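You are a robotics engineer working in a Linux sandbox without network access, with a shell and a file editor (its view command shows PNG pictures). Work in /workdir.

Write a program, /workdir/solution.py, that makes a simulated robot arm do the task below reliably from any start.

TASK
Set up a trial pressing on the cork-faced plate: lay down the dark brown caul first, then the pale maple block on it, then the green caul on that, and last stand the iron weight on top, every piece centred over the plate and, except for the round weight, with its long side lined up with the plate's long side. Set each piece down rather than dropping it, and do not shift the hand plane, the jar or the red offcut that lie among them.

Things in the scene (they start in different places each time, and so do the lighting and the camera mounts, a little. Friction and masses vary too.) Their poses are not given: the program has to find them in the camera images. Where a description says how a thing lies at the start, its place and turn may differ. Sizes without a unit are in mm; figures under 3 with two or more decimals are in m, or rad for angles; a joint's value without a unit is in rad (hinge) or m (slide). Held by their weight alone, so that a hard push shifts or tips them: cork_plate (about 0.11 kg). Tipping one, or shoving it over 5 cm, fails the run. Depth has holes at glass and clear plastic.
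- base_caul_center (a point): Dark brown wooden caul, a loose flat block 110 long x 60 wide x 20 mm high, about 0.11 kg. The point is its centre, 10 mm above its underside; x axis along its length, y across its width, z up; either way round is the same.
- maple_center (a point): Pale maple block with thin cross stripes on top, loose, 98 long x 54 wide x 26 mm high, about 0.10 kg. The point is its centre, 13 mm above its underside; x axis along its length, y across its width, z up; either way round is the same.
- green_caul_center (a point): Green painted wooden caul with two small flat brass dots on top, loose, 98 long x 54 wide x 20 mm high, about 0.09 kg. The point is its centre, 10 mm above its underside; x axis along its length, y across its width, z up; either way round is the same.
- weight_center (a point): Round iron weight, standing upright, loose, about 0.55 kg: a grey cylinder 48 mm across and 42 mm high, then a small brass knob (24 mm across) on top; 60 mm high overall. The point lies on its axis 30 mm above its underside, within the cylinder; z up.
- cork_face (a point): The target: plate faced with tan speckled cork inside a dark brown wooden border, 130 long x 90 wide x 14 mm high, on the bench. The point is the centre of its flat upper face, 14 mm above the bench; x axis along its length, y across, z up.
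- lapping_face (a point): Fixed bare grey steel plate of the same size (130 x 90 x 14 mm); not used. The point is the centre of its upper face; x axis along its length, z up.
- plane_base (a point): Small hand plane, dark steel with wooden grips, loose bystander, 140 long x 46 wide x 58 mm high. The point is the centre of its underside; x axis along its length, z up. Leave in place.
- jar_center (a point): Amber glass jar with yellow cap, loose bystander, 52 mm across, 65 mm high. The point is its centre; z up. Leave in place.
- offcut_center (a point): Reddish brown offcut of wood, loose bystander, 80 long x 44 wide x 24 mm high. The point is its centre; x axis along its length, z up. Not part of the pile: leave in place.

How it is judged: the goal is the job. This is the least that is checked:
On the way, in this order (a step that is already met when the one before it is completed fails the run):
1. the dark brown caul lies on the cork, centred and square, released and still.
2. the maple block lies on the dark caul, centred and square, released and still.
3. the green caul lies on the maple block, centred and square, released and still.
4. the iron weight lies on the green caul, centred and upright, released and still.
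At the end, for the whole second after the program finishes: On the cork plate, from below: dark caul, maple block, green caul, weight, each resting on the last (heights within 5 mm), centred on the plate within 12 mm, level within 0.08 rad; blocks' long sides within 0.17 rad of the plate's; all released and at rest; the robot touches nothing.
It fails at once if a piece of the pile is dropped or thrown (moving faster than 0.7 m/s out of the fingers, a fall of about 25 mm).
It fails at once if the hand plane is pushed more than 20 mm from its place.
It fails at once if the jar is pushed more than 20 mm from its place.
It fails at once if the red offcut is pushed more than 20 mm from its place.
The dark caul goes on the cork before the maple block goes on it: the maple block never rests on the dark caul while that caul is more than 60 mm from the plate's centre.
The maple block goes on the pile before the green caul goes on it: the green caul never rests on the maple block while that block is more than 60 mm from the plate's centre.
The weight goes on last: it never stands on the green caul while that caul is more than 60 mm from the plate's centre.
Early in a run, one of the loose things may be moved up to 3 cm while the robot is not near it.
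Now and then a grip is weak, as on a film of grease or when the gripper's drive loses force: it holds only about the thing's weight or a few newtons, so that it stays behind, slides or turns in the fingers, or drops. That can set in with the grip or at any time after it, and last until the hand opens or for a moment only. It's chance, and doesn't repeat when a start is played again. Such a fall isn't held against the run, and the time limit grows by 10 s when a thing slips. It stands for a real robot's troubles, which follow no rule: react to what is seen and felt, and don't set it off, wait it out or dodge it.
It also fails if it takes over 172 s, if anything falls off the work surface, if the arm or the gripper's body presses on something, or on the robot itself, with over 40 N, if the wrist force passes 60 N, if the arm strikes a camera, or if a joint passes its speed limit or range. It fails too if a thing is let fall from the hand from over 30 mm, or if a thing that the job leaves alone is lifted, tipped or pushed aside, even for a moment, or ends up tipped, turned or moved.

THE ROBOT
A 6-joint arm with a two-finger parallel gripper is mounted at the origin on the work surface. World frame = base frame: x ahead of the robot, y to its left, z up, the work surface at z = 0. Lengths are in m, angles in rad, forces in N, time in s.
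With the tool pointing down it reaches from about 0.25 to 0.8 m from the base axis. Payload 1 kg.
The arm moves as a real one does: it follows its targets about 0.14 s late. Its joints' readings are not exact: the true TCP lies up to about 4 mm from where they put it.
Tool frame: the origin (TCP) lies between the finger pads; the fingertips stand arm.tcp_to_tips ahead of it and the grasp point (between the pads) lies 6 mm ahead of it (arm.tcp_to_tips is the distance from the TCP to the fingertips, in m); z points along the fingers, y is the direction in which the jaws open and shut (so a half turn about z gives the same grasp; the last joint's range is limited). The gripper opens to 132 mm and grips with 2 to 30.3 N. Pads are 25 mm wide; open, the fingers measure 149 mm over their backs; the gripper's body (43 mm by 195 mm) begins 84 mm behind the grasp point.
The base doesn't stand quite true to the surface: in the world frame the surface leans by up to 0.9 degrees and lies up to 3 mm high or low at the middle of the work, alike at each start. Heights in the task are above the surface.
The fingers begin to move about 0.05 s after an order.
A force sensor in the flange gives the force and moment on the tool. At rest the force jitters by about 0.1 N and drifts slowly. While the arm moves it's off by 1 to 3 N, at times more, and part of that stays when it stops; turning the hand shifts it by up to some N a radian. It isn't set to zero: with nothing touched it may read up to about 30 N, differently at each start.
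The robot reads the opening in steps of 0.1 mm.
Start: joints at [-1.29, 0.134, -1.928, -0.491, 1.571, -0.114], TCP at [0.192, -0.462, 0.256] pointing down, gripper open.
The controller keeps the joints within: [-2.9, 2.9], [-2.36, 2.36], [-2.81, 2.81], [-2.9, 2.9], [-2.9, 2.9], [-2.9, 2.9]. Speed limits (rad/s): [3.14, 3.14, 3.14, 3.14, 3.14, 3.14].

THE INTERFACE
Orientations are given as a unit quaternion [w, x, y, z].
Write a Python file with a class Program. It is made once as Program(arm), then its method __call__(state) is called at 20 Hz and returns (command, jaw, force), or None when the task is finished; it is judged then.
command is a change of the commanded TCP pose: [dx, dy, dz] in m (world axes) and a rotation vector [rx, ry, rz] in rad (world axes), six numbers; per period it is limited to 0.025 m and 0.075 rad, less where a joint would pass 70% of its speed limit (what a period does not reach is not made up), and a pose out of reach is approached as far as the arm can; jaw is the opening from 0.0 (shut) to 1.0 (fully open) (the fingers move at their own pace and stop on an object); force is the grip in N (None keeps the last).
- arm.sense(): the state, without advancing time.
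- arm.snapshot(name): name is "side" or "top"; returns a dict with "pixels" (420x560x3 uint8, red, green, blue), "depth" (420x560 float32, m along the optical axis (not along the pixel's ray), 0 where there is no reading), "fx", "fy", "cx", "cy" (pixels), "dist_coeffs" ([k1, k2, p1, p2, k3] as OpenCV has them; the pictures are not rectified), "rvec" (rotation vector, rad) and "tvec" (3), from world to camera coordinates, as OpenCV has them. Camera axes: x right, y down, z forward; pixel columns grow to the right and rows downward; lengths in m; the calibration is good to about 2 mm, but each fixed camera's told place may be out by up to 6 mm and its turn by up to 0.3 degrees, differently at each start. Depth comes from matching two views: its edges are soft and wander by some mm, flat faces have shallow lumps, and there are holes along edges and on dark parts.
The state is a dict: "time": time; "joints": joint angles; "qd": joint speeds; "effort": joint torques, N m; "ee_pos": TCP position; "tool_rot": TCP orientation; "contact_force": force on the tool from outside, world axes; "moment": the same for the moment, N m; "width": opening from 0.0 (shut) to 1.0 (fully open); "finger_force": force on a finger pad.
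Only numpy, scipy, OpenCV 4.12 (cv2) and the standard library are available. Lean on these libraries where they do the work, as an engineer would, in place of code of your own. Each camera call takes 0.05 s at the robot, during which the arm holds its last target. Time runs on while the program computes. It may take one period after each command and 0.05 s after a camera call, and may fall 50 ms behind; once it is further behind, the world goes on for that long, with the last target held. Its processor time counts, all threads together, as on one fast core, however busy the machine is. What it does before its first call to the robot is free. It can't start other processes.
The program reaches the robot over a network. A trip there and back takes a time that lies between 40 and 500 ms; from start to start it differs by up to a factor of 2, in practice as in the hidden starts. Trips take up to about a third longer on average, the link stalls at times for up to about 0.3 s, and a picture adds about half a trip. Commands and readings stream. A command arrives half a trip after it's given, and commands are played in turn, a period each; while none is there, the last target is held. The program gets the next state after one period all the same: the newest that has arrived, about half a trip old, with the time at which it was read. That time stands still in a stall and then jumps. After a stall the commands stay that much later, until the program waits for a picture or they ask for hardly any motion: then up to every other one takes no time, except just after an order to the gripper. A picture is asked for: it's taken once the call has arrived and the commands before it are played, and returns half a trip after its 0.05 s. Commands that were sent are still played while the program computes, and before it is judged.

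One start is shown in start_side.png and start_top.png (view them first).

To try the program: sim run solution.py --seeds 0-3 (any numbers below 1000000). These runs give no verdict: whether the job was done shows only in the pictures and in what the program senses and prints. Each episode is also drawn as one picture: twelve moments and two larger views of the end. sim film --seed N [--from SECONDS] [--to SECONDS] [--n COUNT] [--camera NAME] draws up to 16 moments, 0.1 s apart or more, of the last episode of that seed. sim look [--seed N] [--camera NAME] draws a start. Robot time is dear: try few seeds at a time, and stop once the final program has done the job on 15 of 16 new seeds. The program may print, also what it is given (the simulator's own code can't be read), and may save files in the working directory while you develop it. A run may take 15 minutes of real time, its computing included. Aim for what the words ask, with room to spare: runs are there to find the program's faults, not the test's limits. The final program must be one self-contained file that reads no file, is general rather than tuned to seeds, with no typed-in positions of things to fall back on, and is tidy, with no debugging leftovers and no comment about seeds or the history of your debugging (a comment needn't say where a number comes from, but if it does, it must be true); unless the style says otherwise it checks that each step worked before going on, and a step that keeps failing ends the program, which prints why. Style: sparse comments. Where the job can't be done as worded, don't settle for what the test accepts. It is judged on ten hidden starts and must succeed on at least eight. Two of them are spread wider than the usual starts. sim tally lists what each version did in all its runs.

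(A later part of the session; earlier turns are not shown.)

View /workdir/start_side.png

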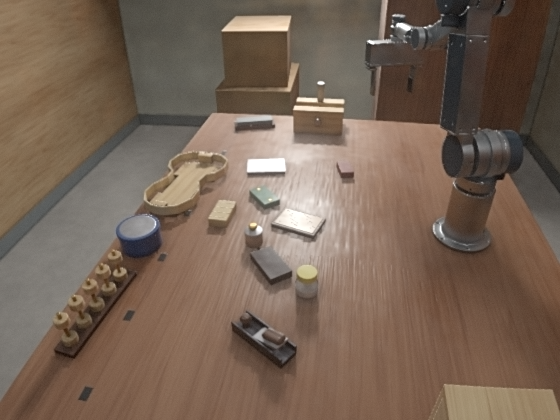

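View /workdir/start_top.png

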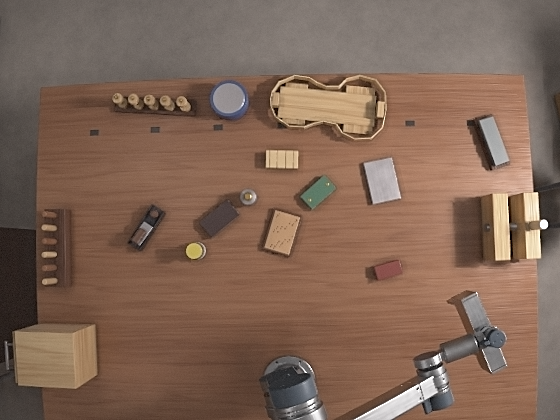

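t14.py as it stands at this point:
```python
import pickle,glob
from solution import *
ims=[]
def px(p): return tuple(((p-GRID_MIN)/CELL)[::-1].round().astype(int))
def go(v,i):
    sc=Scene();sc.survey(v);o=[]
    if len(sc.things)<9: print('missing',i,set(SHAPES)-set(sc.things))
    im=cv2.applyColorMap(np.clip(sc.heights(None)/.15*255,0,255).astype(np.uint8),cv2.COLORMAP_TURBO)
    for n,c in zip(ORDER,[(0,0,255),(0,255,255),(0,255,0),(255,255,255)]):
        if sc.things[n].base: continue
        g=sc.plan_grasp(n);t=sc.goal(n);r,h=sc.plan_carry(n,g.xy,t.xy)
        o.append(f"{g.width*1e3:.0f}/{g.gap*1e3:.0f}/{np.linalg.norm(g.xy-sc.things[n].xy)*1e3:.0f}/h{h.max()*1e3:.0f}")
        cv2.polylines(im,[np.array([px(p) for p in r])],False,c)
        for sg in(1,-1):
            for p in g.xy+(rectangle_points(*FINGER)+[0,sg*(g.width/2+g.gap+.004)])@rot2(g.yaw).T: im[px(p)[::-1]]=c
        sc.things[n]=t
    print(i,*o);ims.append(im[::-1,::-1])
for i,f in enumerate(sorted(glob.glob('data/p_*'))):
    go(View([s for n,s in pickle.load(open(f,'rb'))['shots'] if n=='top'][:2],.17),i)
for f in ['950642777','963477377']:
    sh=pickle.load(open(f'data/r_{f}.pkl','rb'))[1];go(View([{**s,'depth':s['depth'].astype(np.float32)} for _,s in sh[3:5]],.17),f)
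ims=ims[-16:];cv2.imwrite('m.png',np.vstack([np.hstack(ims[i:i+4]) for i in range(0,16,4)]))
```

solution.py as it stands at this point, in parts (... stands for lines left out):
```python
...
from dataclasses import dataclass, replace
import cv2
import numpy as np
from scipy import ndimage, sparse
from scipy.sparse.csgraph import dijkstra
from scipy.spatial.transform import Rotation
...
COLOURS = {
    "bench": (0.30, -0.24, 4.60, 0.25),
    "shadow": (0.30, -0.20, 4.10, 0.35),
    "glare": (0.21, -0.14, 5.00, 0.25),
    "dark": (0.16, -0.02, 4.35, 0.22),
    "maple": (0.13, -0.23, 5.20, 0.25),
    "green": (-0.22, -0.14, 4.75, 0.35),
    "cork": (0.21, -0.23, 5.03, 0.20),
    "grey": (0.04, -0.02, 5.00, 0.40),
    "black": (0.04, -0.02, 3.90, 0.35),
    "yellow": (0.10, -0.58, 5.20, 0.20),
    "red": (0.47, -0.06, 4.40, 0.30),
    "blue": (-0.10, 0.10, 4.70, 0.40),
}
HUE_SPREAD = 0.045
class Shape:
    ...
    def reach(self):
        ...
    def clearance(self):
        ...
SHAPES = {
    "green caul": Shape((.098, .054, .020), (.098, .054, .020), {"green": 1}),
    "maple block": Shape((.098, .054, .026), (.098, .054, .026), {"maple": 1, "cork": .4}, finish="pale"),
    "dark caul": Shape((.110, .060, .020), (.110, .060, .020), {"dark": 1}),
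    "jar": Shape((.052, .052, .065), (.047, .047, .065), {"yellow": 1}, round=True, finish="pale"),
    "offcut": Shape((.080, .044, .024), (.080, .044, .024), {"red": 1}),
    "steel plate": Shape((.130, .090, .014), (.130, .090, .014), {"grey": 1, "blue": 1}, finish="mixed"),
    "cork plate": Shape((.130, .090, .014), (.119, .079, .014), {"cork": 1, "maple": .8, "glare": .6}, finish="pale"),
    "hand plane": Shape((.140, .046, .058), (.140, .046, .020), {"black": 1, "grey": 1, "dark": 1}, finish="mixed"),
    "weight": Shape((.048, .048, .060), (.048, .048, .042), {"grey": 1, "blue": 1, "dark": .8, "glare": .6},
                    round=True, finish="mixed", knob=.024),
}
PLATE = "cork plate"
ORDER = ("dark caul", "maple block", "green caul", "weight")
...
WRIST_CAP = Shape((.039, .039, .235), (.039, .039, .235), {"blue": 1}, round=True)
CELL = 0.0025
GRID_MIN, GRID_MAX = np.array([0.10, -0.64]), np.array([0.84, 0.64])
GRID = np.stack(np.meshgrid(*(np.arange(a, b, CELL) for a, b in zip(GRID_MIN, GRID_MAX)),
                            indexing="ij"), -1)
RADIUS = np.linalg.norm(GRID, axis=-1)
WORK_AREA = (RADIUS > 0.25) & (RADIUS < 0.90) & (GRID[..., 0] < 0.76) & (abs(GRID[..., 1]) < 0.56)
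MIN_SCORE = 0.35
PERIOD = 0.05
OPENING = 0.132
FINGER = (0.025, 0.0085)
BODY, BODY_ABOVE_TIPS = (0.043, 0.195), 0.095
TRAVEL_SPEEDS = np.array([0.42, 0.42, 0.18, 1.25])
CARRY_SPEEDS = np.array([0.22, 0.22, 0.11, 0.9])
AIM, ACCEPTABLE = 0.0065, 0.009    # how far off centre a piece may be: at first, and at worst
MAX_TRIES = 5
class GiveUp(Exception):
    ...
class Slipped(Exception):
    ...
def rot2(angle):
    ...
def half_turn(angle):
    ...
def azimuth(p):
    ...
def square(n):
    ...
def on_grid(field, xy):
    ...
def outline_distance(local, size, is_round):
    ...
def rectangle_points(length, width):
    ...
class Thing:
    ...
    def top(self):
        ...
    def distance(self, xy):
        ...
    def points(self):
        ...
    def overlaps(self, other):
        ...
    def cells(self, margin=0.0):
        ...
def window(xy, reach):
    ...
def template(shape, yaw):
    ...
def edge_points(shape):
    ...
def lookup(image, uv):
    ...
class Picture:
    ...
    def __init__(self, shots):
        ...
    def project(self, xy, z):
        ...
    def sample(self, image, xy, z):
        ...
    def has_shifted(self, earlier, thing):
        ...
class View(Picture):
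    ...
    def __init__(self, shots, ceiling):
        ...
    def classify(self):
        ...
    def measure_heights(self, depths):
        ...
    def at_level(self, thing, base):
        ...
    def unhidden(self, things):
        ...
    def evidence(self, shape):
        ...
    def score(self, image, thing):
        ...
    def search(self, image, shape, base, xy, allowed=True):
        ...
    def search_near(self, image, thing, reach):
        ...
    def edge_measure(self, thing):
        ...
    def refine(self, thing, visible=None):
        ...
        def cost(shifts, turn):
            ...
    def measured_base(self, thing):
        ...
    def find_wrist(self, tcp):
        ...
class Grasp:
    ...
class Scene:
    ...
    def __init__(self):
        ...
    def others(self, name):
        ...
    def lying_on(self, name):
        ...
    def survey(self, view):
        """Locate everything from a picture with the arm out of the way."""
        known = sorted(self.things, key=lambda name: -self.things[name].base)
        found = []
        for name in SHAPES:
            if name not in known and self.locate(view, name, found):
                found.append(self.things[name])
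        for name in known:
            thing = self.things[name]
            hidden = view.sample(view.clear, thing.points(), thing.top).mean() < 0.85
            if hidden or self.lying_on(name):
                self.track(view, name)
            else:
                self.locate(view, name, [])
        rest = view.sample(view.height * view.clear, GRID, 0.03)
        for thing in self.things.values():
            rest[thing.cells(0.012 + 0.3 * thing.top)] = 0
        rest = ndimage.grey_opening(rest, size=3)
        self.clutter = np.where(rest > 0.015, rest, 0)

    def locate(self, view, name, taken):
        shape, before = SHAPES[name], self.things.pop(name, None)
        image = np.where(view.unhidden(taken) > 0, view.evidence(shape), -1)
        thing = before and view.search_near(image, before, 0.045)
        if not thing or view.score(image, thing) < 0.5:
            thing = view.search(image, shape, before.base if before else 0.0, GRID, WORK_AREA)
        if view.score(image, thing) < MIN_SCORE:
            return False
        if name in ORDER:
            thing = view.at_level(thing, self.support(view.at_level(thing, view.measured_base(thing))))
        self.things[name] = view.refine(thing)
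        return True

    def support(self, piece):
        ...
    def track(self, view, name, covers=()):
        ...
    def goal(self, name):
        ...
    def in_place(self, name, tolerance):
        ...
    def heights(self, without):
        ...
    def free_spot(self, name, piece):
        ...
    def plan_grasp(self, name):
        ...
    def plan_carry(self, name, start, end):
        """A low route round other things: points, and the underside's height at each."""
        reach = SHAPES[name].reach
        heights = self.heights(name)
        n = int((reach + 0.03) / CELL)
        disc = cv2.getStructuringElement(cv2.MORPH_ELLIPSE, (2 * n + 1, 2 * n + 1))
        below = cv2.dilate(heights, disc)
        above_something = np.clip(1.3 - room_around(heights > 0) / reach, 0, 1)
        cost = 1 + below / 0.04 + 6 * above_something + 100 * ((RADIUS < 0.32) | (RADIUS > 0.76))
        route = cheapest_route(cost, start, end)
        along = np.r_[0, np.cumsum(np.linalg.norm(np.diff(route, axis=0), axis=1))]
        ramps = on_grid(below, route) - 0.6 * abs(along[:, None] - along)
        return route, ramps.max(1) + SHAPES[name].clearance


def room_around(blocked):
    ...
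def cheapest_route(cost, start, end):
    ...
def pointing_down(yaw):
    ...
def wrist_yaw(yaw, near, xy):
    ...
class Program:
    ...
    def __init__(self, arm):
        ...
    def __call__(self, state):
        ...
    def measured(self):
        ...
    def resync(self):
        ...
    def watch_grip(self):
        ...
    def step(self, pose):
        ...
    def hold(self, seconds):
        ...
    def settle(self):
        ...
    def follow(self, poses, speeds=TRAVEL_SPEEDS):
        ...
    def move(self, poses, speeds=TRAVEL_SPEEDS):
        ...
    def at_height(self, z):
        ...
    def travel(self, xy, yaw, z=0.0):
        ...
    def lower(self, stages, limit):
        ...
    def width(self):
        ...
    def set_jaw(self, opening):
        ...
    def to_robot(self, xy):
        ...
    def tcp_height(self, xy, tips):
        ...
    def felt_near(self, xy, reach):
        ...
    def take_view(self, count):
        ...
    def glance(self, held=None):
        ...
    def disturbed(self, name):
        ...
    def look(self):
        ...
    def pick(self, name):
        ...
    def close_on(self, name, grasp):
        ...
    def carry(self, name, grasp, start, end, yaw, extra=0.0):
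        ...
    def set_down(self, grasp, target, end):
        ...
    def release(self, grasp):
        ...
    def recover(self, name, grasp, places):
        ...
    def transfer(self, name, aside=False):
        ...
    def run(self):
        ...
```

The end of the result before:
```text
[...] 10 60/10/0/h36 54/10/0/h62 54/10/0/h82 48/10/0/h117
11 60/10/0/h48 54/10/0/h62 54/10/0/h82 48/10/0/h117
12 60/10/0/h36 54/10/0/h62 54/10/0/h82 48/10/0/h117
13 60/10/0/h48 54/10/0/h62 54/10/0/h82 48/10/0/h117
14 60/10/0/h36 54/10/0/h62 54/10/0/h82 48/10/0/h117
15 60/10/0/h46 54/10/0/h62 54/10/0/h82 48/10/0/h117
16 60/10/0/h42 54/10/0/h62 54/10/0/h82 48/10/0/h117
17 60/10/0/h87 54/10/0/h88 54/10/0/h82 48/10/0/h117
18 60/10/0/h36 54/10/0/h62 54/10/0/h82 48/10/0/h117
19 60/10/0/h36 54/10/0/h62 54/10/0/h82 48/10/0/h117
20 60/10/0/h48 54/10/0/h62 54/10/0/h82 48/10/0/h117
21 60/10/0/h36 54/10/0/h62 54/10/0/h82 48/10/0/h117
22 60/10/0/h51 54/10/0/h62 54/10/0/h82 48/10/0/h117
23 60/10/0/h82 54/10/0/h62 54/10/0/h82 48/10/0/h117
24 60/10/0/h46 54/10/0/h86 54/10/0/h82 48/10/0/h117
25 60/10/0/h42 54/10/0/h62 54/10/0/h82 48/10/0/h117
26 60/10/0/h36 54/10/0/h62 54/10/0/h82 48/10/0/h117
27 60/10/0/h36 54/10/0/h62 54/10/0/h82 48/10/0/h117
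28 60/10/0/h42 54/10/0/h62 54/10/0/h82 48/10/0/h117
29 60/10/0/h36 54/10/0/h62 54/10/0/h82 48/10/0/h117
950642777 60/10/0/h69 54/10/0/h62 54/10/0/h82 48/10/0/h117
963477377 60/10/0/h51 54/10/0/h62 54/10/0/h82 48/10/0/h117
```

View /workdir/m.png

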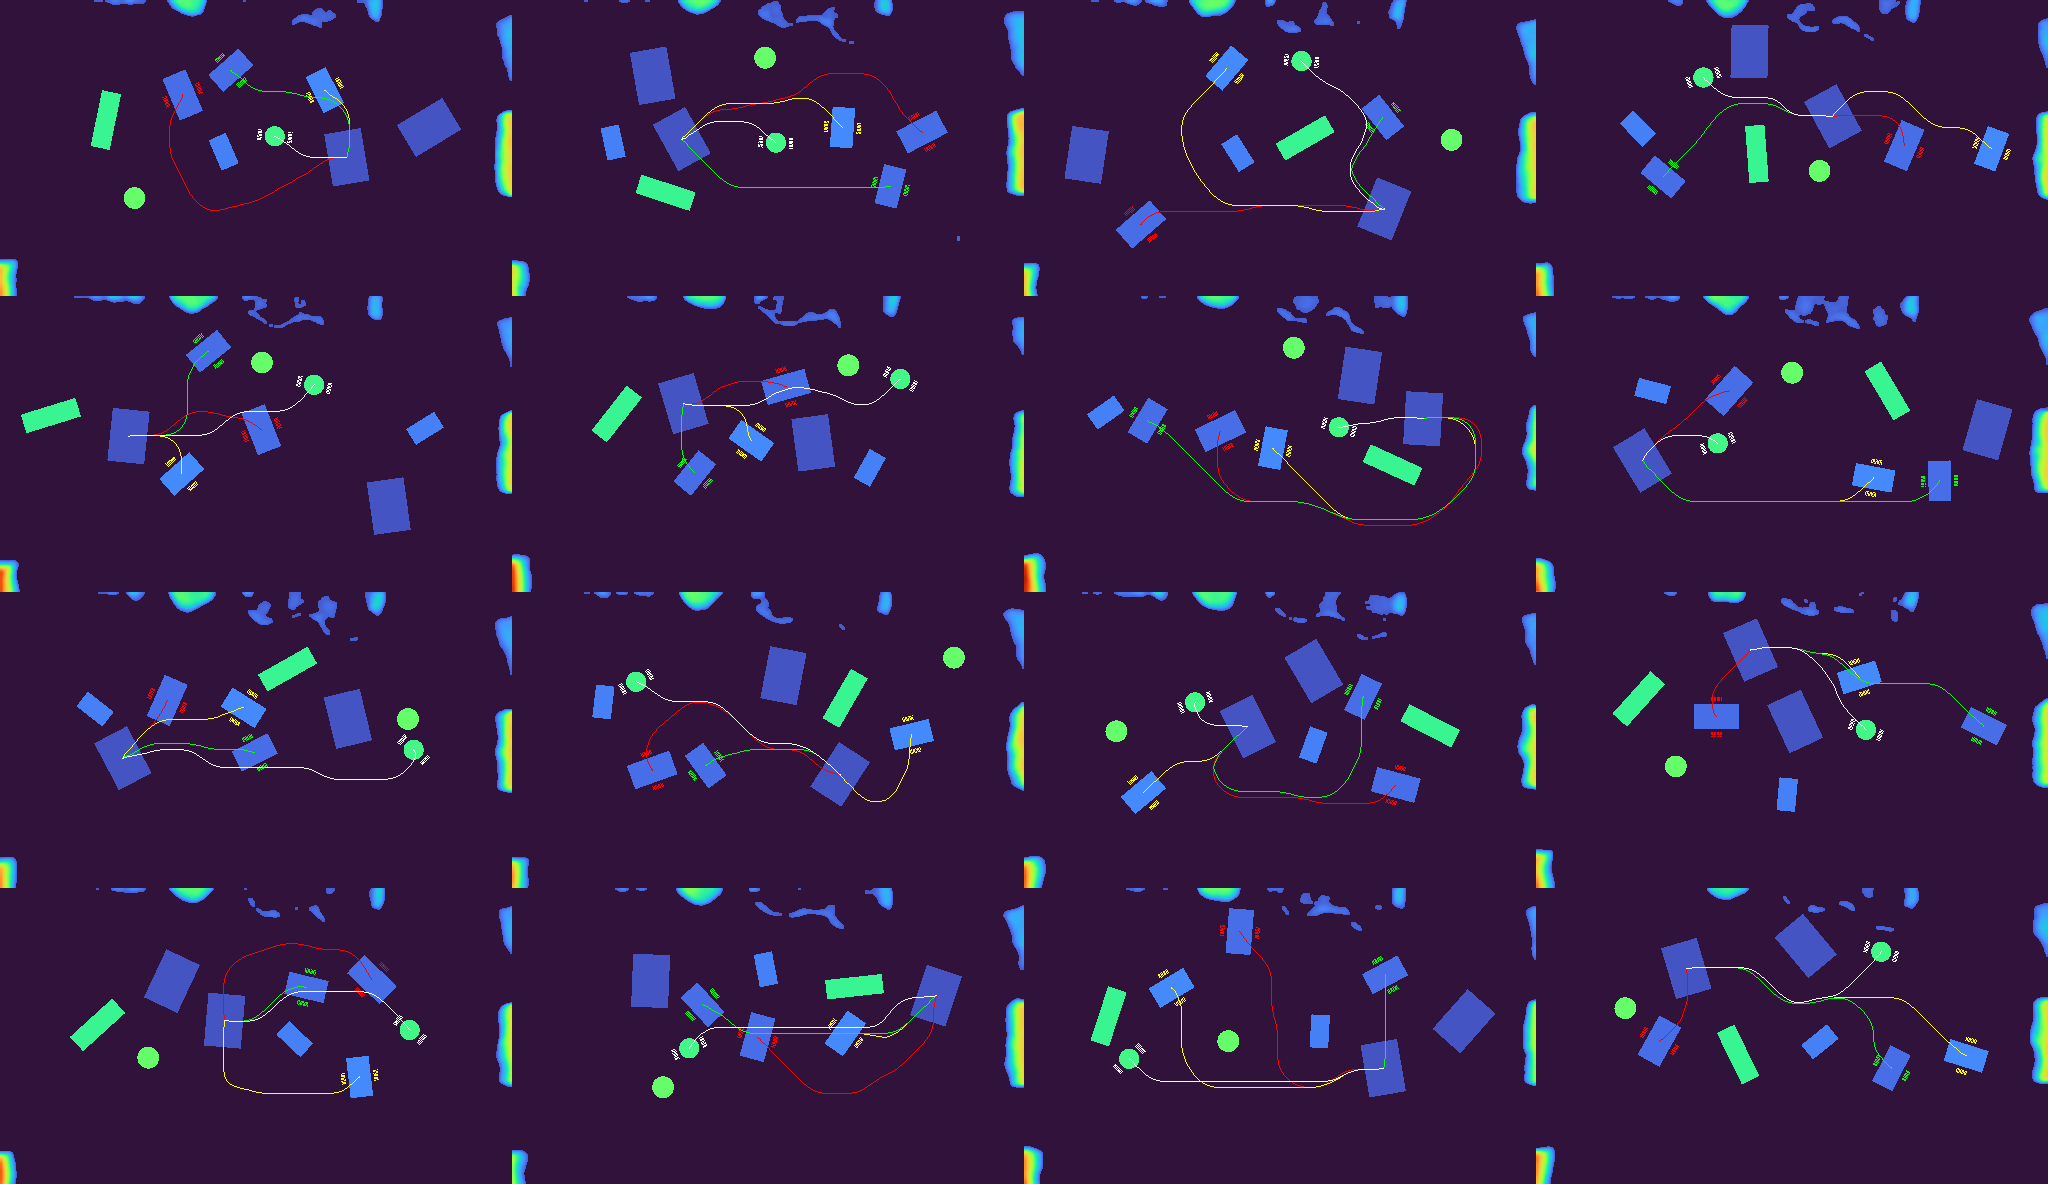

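```bash
cd /workdir; python3 - <<'E'
s=open('solution.py').read()
def rep(a,b):
    global s
    assert s.count(a)==1,a
    s=s.replace(a,b)
def block(a,b,new):
    global s
    i=s.index(a);j=s.index(b,i);s=s[:i]+new+s[j:]
block("        rest = view.sample(view.height * view.clear","    def locate",'''        self.map_clutter(view)

    def map_clutter(self, view):
        """Heights of everything else; depth flattens thin walls, so these are padded."""
        height = view.sample(view.height * view.clear, GRID, 0.03)
        benchlike = view.sample(sum(view.likelihood[c] for c in ("bench", "shadow", "glare", "cork")), GRID, 0.03)
        solid = height > np.where(benchlike > 0.5, 0.018, 0.007)
        for thing in self.things.values():
            solid &= ~thing.cells(0.012 + 0.3 * thing.top)
        blobs = ndimage.label(solid)[0]
        solid &= np.bincount(blobs.ravel())[blobs] > 25
        self.clutter = solid * np.maximum(height + 0.01, 0.04)

''')
rep("        below = cv2.dilate(heights, disc)\n","        under_body = ndimage.maximum_filter(heights, int(BODY[1] / CELL) + 8) - BODY_ABOVE_TIPS\n        below = np.maximum(cv2.dilate(heights, disc), under_body)\n")
open('solution.py','w').write(s)
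E
python3 t14.py | grep -v "60/10/0.*54/10/0.*54/10/0.*48/10/0/h117"
cat > inj.py <<'E'
_D=Program
class Program(_D):
    """fault injection"""
    def __init__(s,arm):
        super().__init__(arm); s.n={}; s.trip=None
    def carry(s,name,grasp,start,end,yaw,extra=0.0):
        k=s.n[name]=s.n.get(name,0)+1; s.off=np.zeros(2)
        act=PLAN.get((name,k))
        if isinstance(act,tuple):
            s.off=rot2(s.scene.things[PLATE].yaw)@act[:2]; yaw+=act[2]; s.P('INJECT',name,act)
        g=super().carry(name,grasp,start,end+s.off,yaw,extra)
        for i,c in enumerate(g):
            if isinstance(act,int) and i==act: s.P('INJECT slip'); raise Slipped
            yield c
    def set_down(s,grasp,target,end):
        yield from super().set_down(grasp,target,end+s.off)
E
cat solution.py dbg_tail.py inj.py > ia.py; echo 'PLAN={("dark caul",1):(0.0,0.05,0.0),("maple block",1):25,("weight",1):(0.02,0.0,0.0)}' >> ia.py
cat solution.py dbg_tail.py inj.py > ib.py; cat >> ib.py <<'E'
PLAN={("dark caul",1):(0.008,0.014,0.15),("green caul",1):(0.02,0.0,0.6)}
_ip=Scene.in_place
def _fake(sc,n,t):
    if n=="dark caul" and sc.things[n].base>0 and not getattr(sc,'done',0):
        if sc.things["maple block"].base==0: return True
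        sc.done=1
    return _ip(sc,n,t)
Scene.in_place=_fake
E
sim run ia.py --seeds 11; sim run ib.py --seeds 12
```

View /workdir/m.png

```text
seed 11: ran (145.16 s, 6.47 s of it while the program computed)
  peaks (forces smoothed over 0.04 s; joint_speed as a share of its limit): {'wrist_N': 13.44, 'joint_speed': 0.42}
  printed:
    id 919934547
       1.8 look missing set()
      13.2 INJECT dark caul (0.0, 0.05, 0.0)
      23.2    10.9 | dark  w60.1 gap10 tips5 sh0 t11.8 | 9.4 | F9
      26.6 look dark  [ 1.  51.5] -0.012 b14
      39.7    None | dark  w60.0 gap10 tips5 sh0 t33.2 | 8.0 | F9
      43.1 look dark  [0.  4.6] 0.002 b14
      52.8 INJECT slip
    The maple block slipped.
      52.8 SLIP at [569.6 115.9  83.1] 0.05408194233687405
      62.4    None | maple w54.1 gap10 tips5 sh0 t50.1 | 2.4 | F10
      66.0 look dark  [-0.2  4.8] -0.039 b14
      81.4    None | maple w54.1 gap10 tips5 sh0 t72.9 | 8.0 | F10
      84.5 look dark  [-0.2  4.8] -0.039 b14 maple [0.6 2.2] -0.003 b34
      99.5    None | green w54.0 gap10 tips5 sh0 t91.3 | 13.9 | F9
     102.7 look dark  [-0.2  4.8] -0.039 b14 maple [0.6 2.2] -0.003 b34 green [2.  2.6] 0.002 b60
     111.9 INJECT weight (0.02, 0.0, 0.0)
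     121.5    None | weigh w47.3 gap10 tips10 sh0 t110.4 | 9.9 | F11
     124.5 look dark  [-0.2  4.8] -0.039 b14 maple [0.6 2.2] -0.003 b34 green [2.  2.6] 0.002 b60 weigh [21.   3.4] -0.000 b80
     140.6    None | weigh w47.3 gap10 tips10 sh0 t132.0 | 8.3 | F12
     143.5 look dark  [-0.2  4.8] -0.039 b14 maple [0.6 2.2] -0.003 b34 green [2.  2.6] 0.002 b60 weigh [0.3 0.4] -0.000 b80
    The pile is complete.
     143.5 sightings [-7.  -3.7] [0.9 1. ] 28
seed 11 drawn, picture: /workdir/pics/film_43_11.png
1 run
seed 12: stopped at 172.01 s: out of time (172.01 s, 7.32 s of it while the program computed)
  peaks (forces smoothed over 0.04 s; joint_speed as a share of its limit): {'wrist_N': 17.64, 'joint_speed': 0.41}
  printed:
    id 768796565
       2.1 look missing set()
       5.0 MOVED [('maple block', array([20. ,  8.2]))]
      13.6 INJECT dark caul (0.008, 0.014, 0.15)
      25.3    12.1 | dark  w60.0 gap10 tips5 sh0 t12.1 | 6.5 | F11
      29.0 look dark  [3.9 8.6] 0.114 b14
      47.3    None | maple w98.1 gap10 tips5 sh0 t36.9 | 8.1 | F11
      51.1 look dark  [3.9 8.6] 0.114 b14 maple [ 1.9 -0. ] -0.009 b34
      67.8    None | maple w54.1 gap10 tips5 sh0 t58.4 | 8.9 | F10
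      71.8 look dark  [4.3 9.7] 0.147 b14
      87.3    None | dark  w60.1 gap10 tips5 sh0 t78.7 | 8.0 | F8
      91.2 look dark  [-2.  -4.5] 0.000 b14
     108.2    None | maple w54.1 gap10 tips5 sh0 t98.8 | 7.7 | F10
     111.9 look dark  [-2.  -4.5] 0.000 b14 maple [-1.2 -2.4] -0.009 b34
     121.2 INJECT green caul (0.02, 0.0, 0.6)
     130.4    None | green w54.1 gap10 tips5 sh0 t119.8 | 9.7 | F11
     133.8 look dark  [-2.  -4.5] 0.000 b14 maple [-1.2 -2.4] -0.009 b34 green [17.9 -3.4] 0.599 b60
     148.0    None | green w54.0 gap10 tips5 sh0 t140.3 | 8.6 | F12
     151.5 look dark  [-2.  -4.5] 0.000 b14 maple [-1.2 -2.4] -0.009 b34 green [-0.3 -2.5] -0.009 b60
     169.1    None | weigh w47.2 gap10 tips10 sh0 t159.4 | 8.0 | F13
seed 12 drawn, picture: /workdir/pics/film_44_12.png
1 run
```

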